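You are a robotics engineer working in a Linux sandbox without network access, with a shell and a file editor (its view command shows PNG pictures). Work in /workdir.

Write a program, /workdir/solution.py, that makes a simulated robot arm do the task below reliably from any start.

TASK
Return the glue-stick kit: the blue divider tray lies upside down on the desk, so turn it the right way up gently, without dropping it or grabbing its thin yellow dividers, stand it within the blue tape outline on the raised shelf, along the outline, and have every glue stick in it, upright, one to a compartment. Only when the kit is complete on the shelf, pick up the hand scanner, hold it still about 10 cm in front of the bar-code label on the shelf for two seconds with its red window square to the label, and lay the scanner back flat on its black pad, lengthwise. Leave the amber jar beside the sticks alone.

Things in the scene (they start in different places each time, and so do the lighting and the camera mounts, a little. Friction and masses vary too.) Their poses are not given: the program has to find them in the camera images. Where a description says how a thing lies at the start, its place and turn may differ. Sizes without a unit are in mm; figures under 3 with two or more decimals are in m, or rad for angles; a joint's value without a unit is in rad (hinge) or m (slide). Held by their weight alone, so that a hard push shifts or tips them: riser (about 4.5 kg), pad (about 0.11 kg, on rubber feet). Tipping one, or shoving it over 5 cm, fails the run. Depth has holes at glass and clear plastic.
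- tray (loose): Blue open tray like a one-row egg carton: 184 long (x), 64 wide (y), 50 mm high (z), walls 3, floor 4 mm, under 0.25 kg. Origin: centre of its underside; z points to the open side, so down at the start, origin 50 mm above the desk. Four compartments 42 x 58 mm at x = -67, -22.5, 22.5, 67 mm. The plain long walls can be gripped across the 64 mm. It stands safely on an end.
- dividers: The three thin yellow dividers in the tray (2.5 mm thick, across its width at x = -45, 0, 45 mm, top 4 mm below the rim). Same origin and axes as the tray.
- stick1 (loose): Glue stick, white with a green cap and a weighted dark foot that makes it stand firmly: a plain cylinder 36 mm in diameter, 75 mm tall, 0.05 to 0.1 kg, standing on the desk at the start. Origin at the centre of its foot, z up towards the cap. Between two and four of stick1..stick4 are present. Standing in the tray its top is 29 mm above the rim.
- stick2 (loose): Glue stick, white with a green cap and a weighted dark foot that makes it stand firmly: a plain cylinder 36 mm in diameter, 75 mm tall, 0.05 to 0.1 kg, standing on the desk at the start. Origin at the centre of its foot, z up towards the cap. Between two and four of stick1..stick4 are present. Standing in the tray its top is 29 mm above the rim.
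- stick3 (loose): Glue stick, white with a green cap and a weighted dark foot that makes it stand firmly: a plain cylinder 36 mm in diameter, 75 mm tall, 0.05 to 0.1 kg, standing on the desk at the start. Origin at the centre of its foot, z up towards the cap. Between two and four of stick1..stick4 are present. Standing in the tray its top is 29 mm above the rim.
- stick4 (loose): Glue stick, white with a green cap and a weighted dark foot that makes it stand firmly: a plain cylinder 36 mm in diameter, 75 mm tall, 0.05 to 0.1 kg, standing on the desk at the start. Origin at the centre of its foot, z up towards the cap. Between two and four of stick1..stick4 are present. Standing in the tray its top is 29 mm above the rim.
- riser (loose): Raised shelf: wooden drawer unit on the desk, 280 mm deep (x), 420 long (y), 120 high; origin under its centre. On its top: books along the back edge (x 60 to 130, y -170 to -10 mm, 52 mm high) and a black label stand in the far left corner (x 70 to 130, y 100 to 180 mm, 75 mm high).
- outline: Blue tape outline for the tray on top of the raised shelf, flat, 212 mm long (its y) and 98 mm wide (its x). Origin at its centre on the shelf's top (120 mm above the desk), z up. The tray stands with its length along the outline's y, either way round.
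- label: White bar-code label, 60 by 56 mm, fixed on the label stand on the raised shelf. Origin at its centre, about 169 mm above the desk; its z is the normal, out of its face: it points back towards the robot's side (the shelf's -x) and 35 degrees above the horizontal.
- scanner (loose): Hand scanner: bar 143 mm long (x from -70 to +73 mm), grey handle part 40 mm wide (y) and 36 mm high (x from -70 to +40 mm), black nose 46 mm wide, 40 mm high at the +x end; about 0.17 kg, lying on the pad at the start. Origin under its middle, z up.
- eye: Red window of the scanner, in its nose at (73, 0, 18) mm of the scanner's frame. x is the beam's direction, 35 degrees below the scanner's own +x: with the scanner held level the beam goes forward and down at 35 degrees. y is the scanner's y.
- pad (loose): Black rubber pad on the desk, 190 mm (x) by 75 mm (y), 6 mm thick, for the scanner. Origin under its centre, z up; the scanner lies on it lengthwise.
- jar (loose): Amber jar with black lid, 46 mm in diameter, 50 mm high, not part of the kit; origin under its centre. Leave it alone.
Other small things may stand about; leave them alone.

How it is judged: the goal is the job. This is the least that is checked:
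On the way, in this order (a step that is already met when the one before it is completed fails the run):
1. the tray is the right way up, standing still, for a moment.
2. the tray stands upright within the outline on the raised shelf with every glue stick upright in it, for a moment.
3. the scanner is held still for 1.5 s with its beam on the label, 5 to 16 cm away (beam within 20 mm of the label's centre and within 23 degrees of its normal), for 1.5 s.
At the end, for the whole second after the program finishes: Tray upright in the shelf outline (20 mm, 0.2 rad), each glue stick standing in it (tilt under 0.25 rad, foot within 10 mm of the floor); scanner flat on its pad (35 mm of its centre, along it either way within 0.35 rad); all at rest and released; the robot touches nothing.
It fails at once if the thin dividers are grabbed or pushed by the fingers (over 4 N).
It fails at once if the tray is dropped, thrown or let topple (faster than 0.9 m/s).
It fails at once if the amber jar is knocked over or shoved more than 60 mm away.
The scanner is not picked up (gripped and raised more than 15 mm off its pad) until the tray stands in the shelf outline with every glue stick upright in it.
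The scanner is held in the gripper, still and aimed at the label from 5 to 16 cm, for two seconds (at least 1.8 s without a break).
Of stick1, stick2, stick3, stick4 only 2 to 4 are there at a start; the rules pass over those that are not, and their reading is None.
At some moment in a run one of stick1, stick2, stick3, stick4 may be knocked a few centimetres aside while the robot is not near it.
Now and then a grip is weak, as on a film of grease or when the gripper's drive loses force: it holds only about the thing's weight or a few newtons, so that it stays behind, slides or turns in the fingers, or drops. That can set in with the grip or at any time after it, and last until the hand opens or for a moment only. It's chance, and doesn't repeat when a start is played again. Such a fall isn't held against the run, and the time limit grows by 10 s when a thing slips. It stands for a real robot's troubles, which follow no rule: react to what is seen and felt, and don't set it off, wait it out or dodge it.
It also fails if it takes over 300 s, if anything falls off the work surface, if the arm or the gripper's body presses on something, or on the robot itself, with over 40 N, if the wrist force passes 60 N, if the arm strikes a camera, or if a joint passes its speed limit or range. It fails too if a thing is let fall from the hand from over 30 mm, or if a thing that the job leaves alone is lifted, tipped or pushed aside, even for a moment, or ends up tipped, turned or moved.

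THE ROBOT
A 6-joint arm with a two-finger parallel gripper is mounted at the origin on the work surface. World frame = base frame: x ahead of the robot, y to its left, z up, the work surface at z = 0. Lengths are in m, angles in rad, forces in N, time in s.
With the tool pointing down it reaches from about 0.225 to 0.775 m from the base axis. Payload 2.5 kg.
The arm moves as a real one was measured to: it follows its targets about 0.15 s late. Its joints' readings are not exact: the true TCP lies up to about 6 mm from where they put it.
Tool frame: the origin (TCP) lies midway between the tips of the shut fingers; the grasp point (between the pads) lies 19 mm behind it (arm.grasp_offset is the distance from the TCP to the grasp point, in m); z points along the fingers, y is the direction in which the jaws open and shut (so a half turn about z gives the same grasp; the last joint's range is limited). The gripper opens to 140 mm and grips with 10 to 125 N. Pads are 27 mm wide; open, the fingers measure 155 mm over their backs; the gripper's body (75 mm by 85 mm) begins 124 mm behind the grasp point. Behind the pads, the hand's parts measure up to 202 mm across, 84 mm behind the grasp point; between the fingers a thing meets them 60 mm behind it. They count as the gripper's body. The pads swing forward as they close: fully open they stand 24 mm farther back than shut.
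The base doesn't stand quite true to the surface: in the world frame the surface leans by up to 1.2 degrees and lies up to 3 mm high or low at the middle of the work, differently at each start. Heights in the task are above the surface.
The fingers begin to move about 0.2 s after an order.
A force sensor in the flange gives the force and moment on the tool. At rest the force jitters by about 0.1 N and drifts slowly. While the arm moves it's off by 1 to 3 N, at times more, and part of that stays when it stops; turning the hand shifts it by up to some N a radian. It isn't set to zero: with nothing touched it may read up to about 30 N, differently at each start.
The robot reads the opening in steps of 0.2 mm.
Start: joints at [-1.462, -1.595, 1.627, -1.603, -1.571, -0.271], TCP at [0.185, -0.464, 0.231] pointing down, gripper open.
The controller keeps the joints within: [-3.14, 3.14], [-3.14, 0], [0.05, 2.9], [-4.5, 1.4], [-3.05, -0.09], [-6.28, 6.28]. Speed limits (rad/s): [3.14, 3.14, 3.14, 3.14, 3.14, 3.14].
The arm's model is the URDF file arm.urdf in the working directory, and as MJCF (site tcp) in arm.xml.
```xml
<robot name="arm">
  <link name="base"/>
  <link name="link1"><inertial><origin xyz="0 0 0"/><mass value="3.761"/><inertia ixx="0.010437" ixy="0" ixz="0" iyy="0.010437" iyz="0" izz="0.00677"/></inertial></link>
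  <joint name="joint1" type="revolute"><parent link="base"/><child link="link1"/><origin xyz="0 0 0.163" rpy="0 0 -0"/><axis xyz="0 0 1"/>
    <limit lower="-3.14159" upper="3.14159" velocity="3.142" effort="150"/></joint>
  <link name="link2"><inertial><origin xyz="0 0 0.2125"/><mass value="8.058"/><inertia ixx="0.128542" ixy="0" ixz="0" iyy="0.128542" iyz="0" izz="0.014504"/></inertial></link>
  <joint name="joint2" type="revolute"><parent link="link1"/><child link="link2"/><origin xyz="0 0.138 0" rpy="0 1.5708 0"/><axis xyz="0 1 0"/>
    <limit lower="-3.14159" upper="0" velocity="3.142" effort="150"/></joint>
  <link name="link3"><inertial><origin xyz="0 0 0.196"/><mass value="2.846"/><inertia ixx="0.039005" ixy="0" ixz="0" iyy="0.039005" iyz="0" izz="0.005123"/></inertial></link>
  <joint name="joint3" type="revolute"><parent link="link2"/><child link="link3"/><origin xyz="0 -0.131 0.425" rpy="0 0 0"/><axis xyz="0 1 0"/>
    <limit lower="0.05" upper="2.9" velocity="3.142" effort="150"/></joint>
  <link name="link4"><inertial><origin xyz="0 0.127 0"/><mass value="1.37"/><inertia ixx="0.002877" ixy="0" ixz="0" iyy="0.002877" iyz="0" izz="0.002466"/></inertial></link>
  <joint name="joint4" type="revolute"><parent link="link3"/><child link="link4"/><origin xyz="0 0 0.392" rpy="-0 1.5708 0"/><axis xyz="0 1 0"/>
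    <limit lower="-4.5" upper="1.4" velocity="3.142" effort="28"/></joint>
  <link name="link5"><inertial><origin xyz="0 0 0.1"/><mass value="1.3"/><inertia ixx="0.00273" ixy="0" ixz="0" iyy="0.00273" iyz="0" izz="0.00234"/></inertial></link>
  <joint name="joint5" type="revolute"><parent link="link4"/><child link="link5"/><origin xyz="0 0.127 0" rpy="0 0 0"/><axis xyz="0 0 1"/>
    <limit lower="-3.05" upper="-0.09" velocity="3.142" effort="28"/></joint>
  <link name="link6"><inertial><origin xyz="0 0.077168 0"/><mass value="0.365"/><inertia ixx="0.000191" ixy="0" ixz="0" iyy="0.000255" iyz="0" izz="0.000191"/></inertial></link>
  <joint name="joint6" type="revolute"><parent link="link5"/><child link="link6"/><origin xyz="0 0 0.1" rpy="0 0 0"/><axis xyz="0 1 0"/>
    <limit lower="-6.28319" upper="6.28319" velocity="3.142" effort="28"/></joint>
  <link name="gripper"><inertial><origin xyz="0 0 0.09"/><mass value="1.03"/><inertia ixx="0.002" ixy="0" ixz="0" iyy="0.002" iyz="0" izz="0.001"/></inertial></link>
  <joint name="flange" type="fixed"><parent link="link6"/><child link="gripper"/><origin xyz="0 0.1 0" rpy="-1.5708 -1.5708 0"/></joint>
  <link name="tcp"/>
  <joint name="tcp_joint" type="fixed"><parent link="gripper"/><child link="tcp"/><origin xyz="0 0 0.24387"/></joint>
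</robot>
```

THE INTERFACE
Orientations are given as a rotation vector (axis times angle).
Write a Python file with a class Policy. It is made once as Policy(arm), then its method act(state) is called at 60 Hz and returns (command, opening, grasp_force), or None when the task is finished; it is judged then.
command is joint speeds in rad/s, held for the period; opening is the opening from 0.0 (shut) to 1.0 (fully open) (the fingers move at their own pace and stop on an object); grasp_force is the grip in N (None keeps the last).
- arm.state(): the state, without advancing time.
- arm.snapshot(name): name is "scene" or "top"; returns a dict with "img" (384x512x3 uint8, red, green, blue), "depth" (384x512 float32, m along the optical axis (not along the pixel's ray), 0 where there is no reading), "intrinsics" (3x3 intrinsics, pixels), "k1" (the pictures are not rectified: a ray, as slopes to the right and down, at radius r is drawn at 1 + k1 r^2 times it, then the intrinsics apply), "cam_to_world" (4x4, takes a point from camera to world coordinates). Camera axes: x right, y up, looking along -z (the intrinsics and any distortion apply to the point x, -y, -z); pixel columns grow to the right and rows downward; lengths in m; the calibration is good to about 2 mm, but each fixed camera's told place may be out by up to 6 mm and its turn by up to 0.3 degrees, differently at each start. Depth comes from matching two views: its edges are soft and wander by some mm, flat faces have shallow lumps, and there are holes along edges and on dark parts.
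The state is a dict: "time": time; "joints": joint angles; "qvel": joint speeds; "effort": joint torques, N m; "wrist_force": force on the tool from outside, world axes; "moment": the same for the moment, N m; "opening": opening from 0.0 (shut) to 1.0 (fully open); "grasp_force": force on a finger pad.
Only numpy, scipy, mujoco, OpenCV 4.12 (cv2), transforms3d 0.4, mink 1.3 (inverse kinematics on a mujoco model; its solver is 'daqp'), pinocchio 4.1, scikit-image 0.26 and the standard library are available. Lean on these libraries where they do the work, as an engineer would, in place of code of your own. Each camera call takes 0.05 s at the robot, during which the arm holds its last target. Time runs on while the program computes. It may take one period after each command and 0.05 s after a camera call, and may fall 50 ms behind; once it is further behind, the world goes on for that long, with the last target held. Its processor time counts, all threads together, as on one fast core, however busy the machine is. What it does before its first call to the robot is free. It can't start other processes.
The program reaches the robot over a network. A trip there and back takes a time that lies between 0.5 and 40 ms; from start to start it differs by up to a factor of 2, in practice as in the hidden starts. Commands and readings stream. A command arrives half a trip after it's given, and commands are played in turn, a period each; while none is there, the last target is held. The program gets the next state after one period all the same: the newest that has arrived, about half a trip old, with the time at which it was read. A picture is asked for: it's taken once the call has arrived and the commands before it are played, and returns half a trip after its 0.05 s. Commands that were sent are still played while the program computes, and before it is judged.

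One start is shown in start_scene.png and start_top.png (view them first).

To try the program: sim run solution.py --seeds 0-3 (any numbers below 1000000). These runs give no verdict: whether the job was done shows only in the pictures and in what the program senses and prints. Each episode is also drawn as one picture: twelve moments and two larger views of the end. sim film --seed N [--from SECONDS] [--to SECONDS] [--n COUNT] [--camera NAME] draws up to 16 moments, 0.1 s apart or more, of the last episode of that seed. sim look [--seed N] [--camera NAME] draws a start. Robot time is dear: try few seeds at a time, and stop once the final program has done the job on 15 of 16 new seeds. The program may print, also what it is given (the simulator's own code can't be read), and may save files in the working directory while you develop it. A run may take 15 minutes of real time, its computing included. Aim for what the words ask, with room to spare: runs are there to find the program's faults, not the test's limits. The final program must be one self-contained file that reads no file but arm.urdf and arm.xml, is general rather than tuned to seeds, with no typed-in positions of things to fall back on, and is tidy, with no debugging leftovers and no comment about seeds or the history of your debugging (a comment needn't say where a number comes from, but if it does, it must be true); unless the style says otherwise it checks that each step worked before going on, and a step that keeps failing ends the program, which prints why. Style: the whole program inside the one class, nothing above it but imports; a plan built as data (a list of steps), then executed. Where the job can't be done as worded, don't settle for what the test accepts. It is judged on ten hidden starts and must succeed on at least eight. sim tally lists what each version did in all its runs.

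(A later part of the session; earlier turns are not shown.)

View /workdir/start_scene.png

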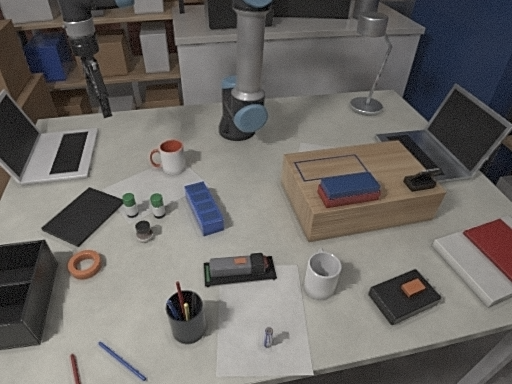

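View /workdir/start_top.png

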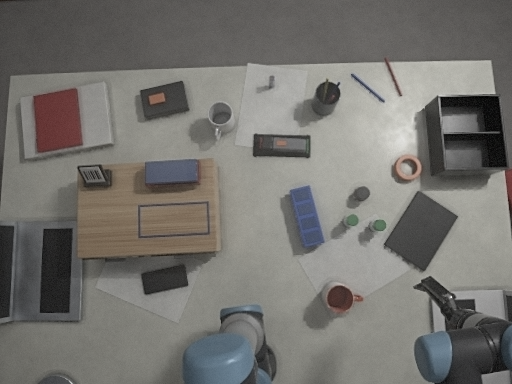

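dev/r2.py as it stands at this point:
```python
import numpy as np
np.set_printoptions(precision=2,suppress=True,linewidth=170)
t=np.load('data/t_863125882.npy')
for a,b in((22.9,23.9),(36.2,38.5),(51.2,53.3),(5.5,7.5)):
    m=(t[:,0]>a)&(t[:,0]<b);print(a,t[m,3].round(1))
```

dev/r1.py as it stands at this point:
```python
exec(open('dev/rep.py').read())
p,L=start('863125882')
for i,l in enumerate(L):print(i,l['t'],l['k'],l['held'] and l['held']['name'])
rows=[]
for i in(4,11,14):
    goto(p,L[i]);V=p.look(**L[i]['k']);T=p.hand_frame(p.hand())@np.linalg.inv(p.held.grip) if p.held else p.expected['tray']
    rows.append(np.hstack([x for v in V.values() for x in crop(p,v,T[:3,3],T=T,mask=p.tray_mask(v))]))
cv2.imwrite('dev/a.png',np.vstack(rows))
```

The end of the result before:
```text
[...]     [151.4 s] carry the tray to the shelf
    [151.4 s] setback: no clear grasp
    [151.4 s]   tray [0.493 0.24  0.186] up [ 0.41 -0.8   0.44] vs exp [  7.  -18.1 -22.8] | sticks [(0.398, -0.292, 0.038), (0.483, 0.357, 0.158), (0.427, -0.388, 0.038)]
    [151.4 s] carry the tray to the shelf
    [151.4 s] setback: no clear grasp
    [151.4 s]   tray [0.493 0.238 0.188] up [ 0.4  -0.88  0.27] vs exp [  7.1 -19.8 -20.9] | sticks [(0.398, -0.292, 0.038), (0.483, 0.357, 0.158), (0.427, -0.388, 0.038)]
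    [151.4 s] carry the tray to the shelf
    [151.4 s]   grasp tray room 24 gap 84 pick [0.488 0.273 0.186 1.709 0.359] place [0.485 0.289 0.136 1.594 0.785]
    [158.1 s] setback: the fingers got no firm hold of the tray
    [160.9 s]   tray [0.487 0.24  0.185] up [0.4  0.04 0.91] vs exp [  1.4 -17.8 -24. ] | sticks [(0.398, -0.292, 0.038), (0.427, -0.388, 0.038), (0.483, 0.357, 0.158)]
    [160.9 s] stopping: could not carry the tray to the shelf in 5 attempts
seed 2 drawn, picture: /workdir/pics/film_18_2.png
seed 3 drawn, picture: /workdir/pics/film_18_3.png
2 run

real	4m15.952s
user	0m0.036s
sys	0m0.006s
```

```bash
cd /workdir; sim film --seed 3 --from 83 --to 118 --n 16; sim film --seed 3 --from 84 --to 100 --n 4 --camera top; cat > dev/r2.py <<'E'
import numpy as np
np.set_printoptions(precision=2,suppress=True,linewidth=170)
t=np.load('data/t_408151389.npy');t[:,7:9]*=1000
for a,b,k in((84,86.2,5),(92.5,95,6),(97.5,101.2,5),(113,116,6)):
    m=(t[:,0]>a)&(t[:,0]<b);print(t[m,:10][::k])
E
python3 dev/r2.py
```

```text
picture: /workdir/pics/part_1_3.png
picture: /workdir/pics/part_2_3.png
[[84.02  1.82 -3.15  0.72 -0.04 -0.    0.   70.06 58.62  0.  ]
 [84.1   1.92 -3.1   0.59 -0.04 -0.    0.01 68.32 52.9   0.  ]
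 [84.18  1.87 -2.79  0.77 -0.04 -0.    0.01 62.53 47.17  0.  ]
 [84.27  1.82 -3.04  0.81 -0.04 -0.    0.01 56.94 41.45  0.  ]
 [84.35  1.95 -2.79  0.66 -0.04 -0.    0.01 51.15 35.73  0.  ]
 [84.43  1.91 -2.79  0.85 -0.03 -0.    0.01 45.36 30.01  0.  ]
 [84.52  1.83 -2.92  0.91 -0.04 -0.01  0.01 39.76 24.29  0.  ]
 [84.6   1.53 -2.33  4.57  0.09  0.17 -0.01 34.55 22.   21.86]
 [84.68  1.49 -2.22  3.17  0.11  0.14  0.   34.35 22.   24.75]
 [84.77  1.76 -2.95  1.34  0.02  0.03  0.   34.35 22.   24.78]
 [84.85  1.83 -3.19  0.3  -0.02  0.01  0.01 35.32 22.    9.18]
 [84.93  2.12 -2.54  1.21  0.01  0.01  0.01 35.51 22.    5.33]
 [85.02  1.9  -2.54  1.31  0.01  0.02  0.01 35.51 22.    5.19]
 [85.1   2.14 -2.53  1.47  0.01  0.02  0.01 35.51 22.    5.18]
 [85.18  1.74 -2.56  1.15  0.02  0.02  0.   35.51 40.11  5.18]
 [85.27  1.76 -2.61  1.2   0.02  0.01 -0.   35.51 45.86  5.18]
 [85.35  2.37 -2.45  1.11  0.03 -0.06  0.01 35.9  51.61  2.85]
 [85.43  1.92 -2.48  0.93 -0.03  0.    0.01 41.88 57.35  0.  ]
 [85.52  2.07 -2.58  1.19 -0.03 -0.01  0.01 47.67 63.1   0.  ]
 [85.6   1.81 -2.66  1.35 -0.03  0.    0.   53.46 68.85  0.  ]
 [85.68  1.84 -2.53  1.31 -0.03  0.    0.01 59.06 70.    0.  ]
 [85.77  1.69 -2.74  1.08 -0.03 -0.    0.   64.85 70.    0.  ]
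 [85.85  1.96 -2.63  1.2  -0.03 -0.    0.   69.87 70.    0.  ]
 [85.93  1.85 -2.51  1.18 -0.03 -0.   -0.   70.06 70.    0.  ]
 [86.02  2.   -2.81  1.29 -0.03  0.    0.   70.06 70.    0.  ]
 [86.1   1.73 -3.11  0.12 -0.04 -0.01  0.01 70.06 70.    0.  ]
 [86.18  1.68 -0.59 -1.7  -0.03 -0.    0.   70.06 70.    0.  ]]
[[92.51  2.1  -3.49 -0.06 -0.04 -0.01  0.01 70.06 70.    0.  ]
 [92.61  1.92 -3.03 -0.58 -0.04 -0.01 -0.   70.06 70.    0.  ]
 [92.71  2.   -2.92  0.29 -0.04 -0.    0.01 70.06 70.    0.  ]
 [92.81  2.07 -2.69  0.44 -0.03 -0.    0.01 70.06 70.06  0.  ]
 [92.91  1.61 -3.11  0.09 -0.04  0.    0.01 70.06 63.19  0.  ]
 [93.01  1.63 -2.95  0.36 -0.04 -0.01  0.01 70.06 56.33  0.  ]
 [93.11  1.76 -3.22  0.52 -0.04  0.    0.01 64.85 49.46  0.  ]
 [93.21  1.64 -3.15  0.53 -0.04  0.    0.01 57.9  42.6   0.  ]
 [93.31  1.69 -3.24  0.41 -0.04 -0.    0.01 51.15 35.73  0.  ]
 [93.41  1.69 -3.28  0.24 -0.04 -0.    0.01 44.2  28.87  0.  ]
 [93.51  1.6  -3.27  0.36 -0.04 -0.    0.01 37.44 22.    0.  ]
 [93.61  1.46 -2.6   3.    0.11  0.15  0.   34.35 22.   24.75]
 [93.71  1.74 -2.71  2.72  0.1   0.13  0.   34.35 22.   24.75]
 [93.81  1.5  -2.67  2.66  0.1   0.14  0.   34.35 22.   24.75]
 [93.91  1.63 -2.56  2.69  0.1   0.13  0.   34.35 22.   24.75]
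 [94.01  1.71 -2.59  2.99  0.1   0.13  0.01 34.35 22.   24.75]
 [94.11  1.49 -2.71  3.21  0.1   0.13  0.   34.35 22.   24.75]
 [94.21  1.81 -3.07  1.5   0.05  0.07  0.01 34.35 22.   24.67]
 [94.31  1.81 -2.89 -1.59 -0.04 -0.    0.   34.35 22.   24.53]
 [94.41  2.03 -1.99 -1.3  -0.05 -0.01 -0.   34.35 22.   24.53]
 [94.51  2.83 -0.8   0.75 -0.04 -0.02 -0.   34.35 22.   24.53]
 [94.61  1.92 -2.37  0.22 -0.04 -0.02 -0.   34.35 22.   24.54]
 [94.71  2.08 -2.67 -1.16 -0.04 -0.01  0.   34.35 22.   24.53]
 [94.81  1.81 -2.71 -0.82 -0.04 -0.   -0.   34.35 22.   24.53]
 [94.91  1.75 -3.07 -0.83 -0.05 -0.01  0.   34.35 22.   24.53]]
[[ 97.51   0.34  -1.3   -0.    -0.02  -0.    -0.    34.35  22.    24.68]
 [ 97.59   0.56  -1.5    0.43  -0.01   0.    -0.01  34.35  22.    24.68]
 [ 97.67   0.48  -1.18   0.3    0.     0.    -0.    34.35  22.    24.68]
 [ 97.76   1.23  -2.22  -0.02  -0.01  -0.01  -0.01  34.35  22.    24.68]
 [ 97.84   1.    -1.99  -0.51  -0.01  -0.01  -0.01  34.35  22.    24.68]
 [ 97.92   1.74  -1.84  -0.28  -0.02  -0.01  -0.01  34.35  22.    24.68]
 [ 98.01   1.43  -1.54   0.3   -0.01  -0.02  -0.01  34.35  22.    24.68]
 [ 98.09   1.73  -1.74  -1.11  -0.02  -0.01  -0.01  34.35  22.    24.68]
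 [ 98.17   1.82  -2.33  -0.89  -0.02  -0.01  -0.02  34.35  22.    24.68]
 [ 98.26  -0.59  -2.13   5.3   -0.09   0.63   0.    34.35  22.    25.14]
 [ 98.34   0.15  -1.76   2.26  -0.03   0.31  -0.01  34.35  22.    24.98]
 [ 98.42   1.25  -1.89  -0.51  -0.    -0.02  -0.02  34.35  22.    24.73]
 [ 98.51   1.27  -1.67  -0.41  -0.02  -0.    -0.01  34.35  22.    24.73]
 [ 98.59   1.33  -1.76  -0.67  -0.02  -0.01  -0.01  34.35  22.    24.73]
 [ 98.67   0.53  -1.96  -1.74  -0.03  -0.01  -0.01  34.35  22.    24.73]
 [ 98.76   0.49  -2.18  -1.    -0.02   0.    -0.01  34.35  22.    24.73]
 [ 98.84   0.58  -2.13  -1.02  -0.02  -0.     0.    34.35  22.    24.73]
 [ 98.92   0.87  -2.77  -0.8   -0.07  -0.01  -0.01  34.35  22.    24.73]
 [ 99.01   0.9   -2.77  -1.04  -0.03  -0.02  -0.01  34.35  22.    24.73]
 [ 99.09   1.14  -1.79  -1.07   0.01  -0.    -0.01  34.35  22.    24.73]
 [ 99.17   0.9   -1.86  -1.31  -0.01  -0.    -0.01  34.35  22.    24.73]
 [ 99.26   0.86  -1.97  -0.91  -0.02  -0.    -0.01  34.35  22.    24.73]
 [ 99.34   1.02  -1.92  -0.38  -0.02  -0.    -0.    34.35  22.    24.73]
 [ 99.42   0.8   -1.59  -0.72  -0.01  -0.01  -0.01  34.35  22.    24.73]
 [ 99.51   0.57  -1.5   -0.3   -0.01  -0.01  -0.01  34.35  22.    24.73]
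 [ 99.59   0.61  -1.52  -0.09  -0.01  -0.    -0.01  34.35  22.    24.73]
 [ 99.67   0.45  -1.76  -0.2   -0.01  -0.    -0.01  34.35  22.    24.73]
 [ 99.76   0.61  -1.79  -0.3   -0.02   0.    -0.    34.35  22.    24.73]
 [ 99.84   1.09  -1.98   0.03  -0.02  -0.    -0.01  34.35  22.    24.73]
 [ 99.92   1.01  -2.27   0.01  -0.02  -0.01  -0.01  34.35  22.    24.73]
 [100.01   0.7   -2.05  -0.63  -0.02  -0.01  -0.01  34.35  22.    24.73]
 [100.09   0.19  -1.75  -0.43  -0.01   0.01   0.    34.35  22.    24.73]
 [100.17   0.33  -2.01  -0.68  -0.01   0.01  -0.01  34.35  22.    24.73]
 [100.26   0.57  -1.83   0.28  -0.01  -0.01  -0.    34.35  22.    24.73]
 [100.34   0.22  -2.     0.51  -0.01  -0.    -0.    34.35  22.    24.73]
 [100.42   0.22  -1.78  -0.25  -0.01  -0.    -0.01  34.35  22.    24.73]
 [100.51  -0.64  -1.44   4.41   0.01   0.36   0.    34.35  22.    24.99]
 [100.59  -1.11  -1.21   4.46   0.     0.45   0.01  34.35  22.    25.07]
 [100.67   0.49  -1.47  -0.07  -0.01   0.01  -0.    34.35  22.    24.75]
 [100.76   0.31  -1.37  -0.47  -0.01  -0.01  -0.01  34.35  22.    24.73]
 [100.84   0.42  -1.25  -0.7   -0.01   0.    -0.    34.35  22.    24.73]
 [100.92   0.46  -1.65  -0.8   -0.02  -0.    -0.01  34.35  22.    24.73]
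 [101.01   0.16  -2.9   -0.68  -0.04  -0.    -0.01  34.35  22.    24.73]
 [101.09   0.77  -1.61  -0.53  -0.01  -0.01  -0.01  34.35  22.    24.73]
 [101.17   1.61  -1.28  -1.03   0.01  -0.02  -0.01  34.35  22.    24.73]]
[[113.01  -0.08  -1.99  -0.56  -0.02   0.    -0.01  34.35  22.    24.71]
 [113.11  -0.83  -3.1    5.25  -0.3    0.54   0.01  34.35  22.    25.11]
 [113.21  -0.08  -1.83   1.21  -0.08   0.28   0.    34.35  22.    24.84]
 [113.31   0.96  -1.6   -0.44  -0.02  -0.01  -0.02  34.35  22.    24.67]
 [113.41   0.88  -1.44  -0.66  -0.01   0.    -0.01  34.35  22.    24.67]
 [113.51   0.94  -1.74  -0.81  -0.02  -0.01  -0.01  34.35  22.    24.67]
 [113.61   1.3   -1.6   -0.84  -0.01  -0.    -0.01  34.35  22.    24.67]
 [113.71   1.13  -1.95  -1.75  -0.03  -0.    -0.02  34.35  22.    24.67]
 [113.81   1.7   -2.49  -1.43  -0.06  -0.01  -0.02  34.35  22.    24.67]
 [113.91   0.83  -3.28  -0.31  -0.15  -0.01  -0.01  34.35  22.    24.67]
 [114.01   1.37  -3.99  -0.8   -0.11  -0.02  -0.01  34.35  22.    24.67]
 [114.11   0.99  -2.41  -0.77  -0.04  -0.01  -0.    34.35  22.    24.67]
 [114.21  -0.68  -2.09  -1.35  -0.02  -0.    -0.01  34.35  22.    24.67]
 [114.31  -0.63  -1.96  -2.53  -0.01   0.01  -0.01  34.35  22.    24.67]
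 [114.41   0.32  -0.5   -0.45  -0.    -0.02  -0.02  34.35  22.    24.67]
 [114.51   0.57  -2.35  -0.3   -0.01  -0.01  -0.01  34.35  22.    24.67]
 [114.61   0.9    0.42   0.13  -0.    -0.01  -0.01  34.35  22.    24.67]
 [114.71  -0.44   0.42   1.53   0.    -0.01  -0.01  34.35  22.    24.67]
 [114.81   0.93  -1.68  -0.71  -0.    -0.    -0.01  34.35  22.    24.67]
 [114.91   0.63  -1.72  -1.88  -0.01  -0.02  -0.01  34.35  22.    24.67]
 [115.01   1.64   1.15  -0.25   0.    -0.02  -0.    34.35  22.    24.67]
 [115.11   1.73  -1.25  -2.06   0.01  -0.02  -0.    34.35  22.    24.67]
 [115.21   0.37  -0.69  -1.12   0.01  -0.03   0.    34.35  22.    24.67]
 [115.31   2.79   0.84  -1.51   0.02  -0.02   0.02  34.35  22.    24.67]
 [115.41   3.12   0.59  -2.03   0.02  -0.02   0.02  34.35  22.    24.68]
 [115.51   3.48   1.31  -1.04   0.01  -0.04   0.01  34.35  22.    24.68]
 [115.61   1.7    0.02  -0.21   0.02  -0.04   0.01  34.35  22.    24.68]
 [115.71   3.23  -1.19  -1.7    0.09  -0.03   0.02  34.35  22.    24.68]
 [115.81   3.61   1.15   0.31   0.09  -0.04   0.02  34.35  22.    24.68]
 [115.91   4.93   1.44   0.4    0.05  -0.04   0.03  34.35  22.    24.68]]
```

View /workdir/pics/part_1_3.png

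```bash
cd /workdir; cat > dev/r5.py <<'E'
exec(open('dev/rep.py').read())
Policy.say=lambda s,t:0
p,L=start('408151389');r=[]
for l in L:
  if 80<l['t']<124 and l['k']=={'top':3,'scene':2}:
    goto(p,l);p.observe();r.append(np.vstack([crop(p,v,p.tray[:3,3],w=55,out=600,T=p.tray)[0] for v in p.views.values()]));print(p.tray)
cv2.imwrite('dev/a.png',np.hstack(r))
E
python3 dev/r5.py
```

View /workdir/dev/a.png

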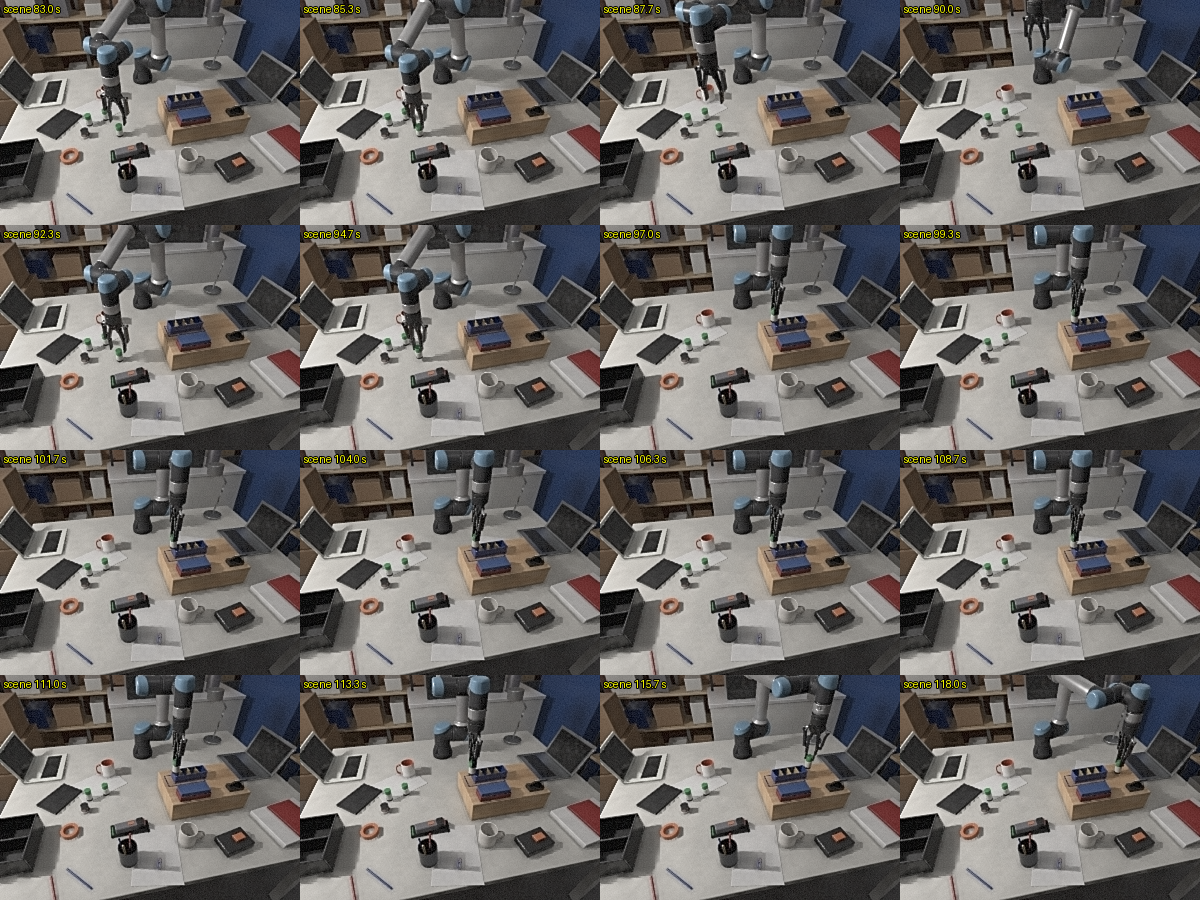

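```text
[[-0.0554 -0.9985  0.      0.496 ]
 [ 0.9985 -0.0554  0.      0.1509]
 [ 0.      0.      1.      0.145 ]
 [ 0.      0.      0.      1.    ]]
[[-0.0561 -0.9984  0.      0.4961]
 [ 0.9984 -0.0561  0.      0.1509]
 [ 0.      0.      1.      0.145 ]
 [ 0.      0.      0.      1.    ]]
[[-0.0595 -0.9982  0.      0.4913]
 [ 0.9982 -0.0595  0.      0.1774]
 [ 0.      0.      1.      0.145 ]
 [ 0.      0.      0.      1.    ]]
```

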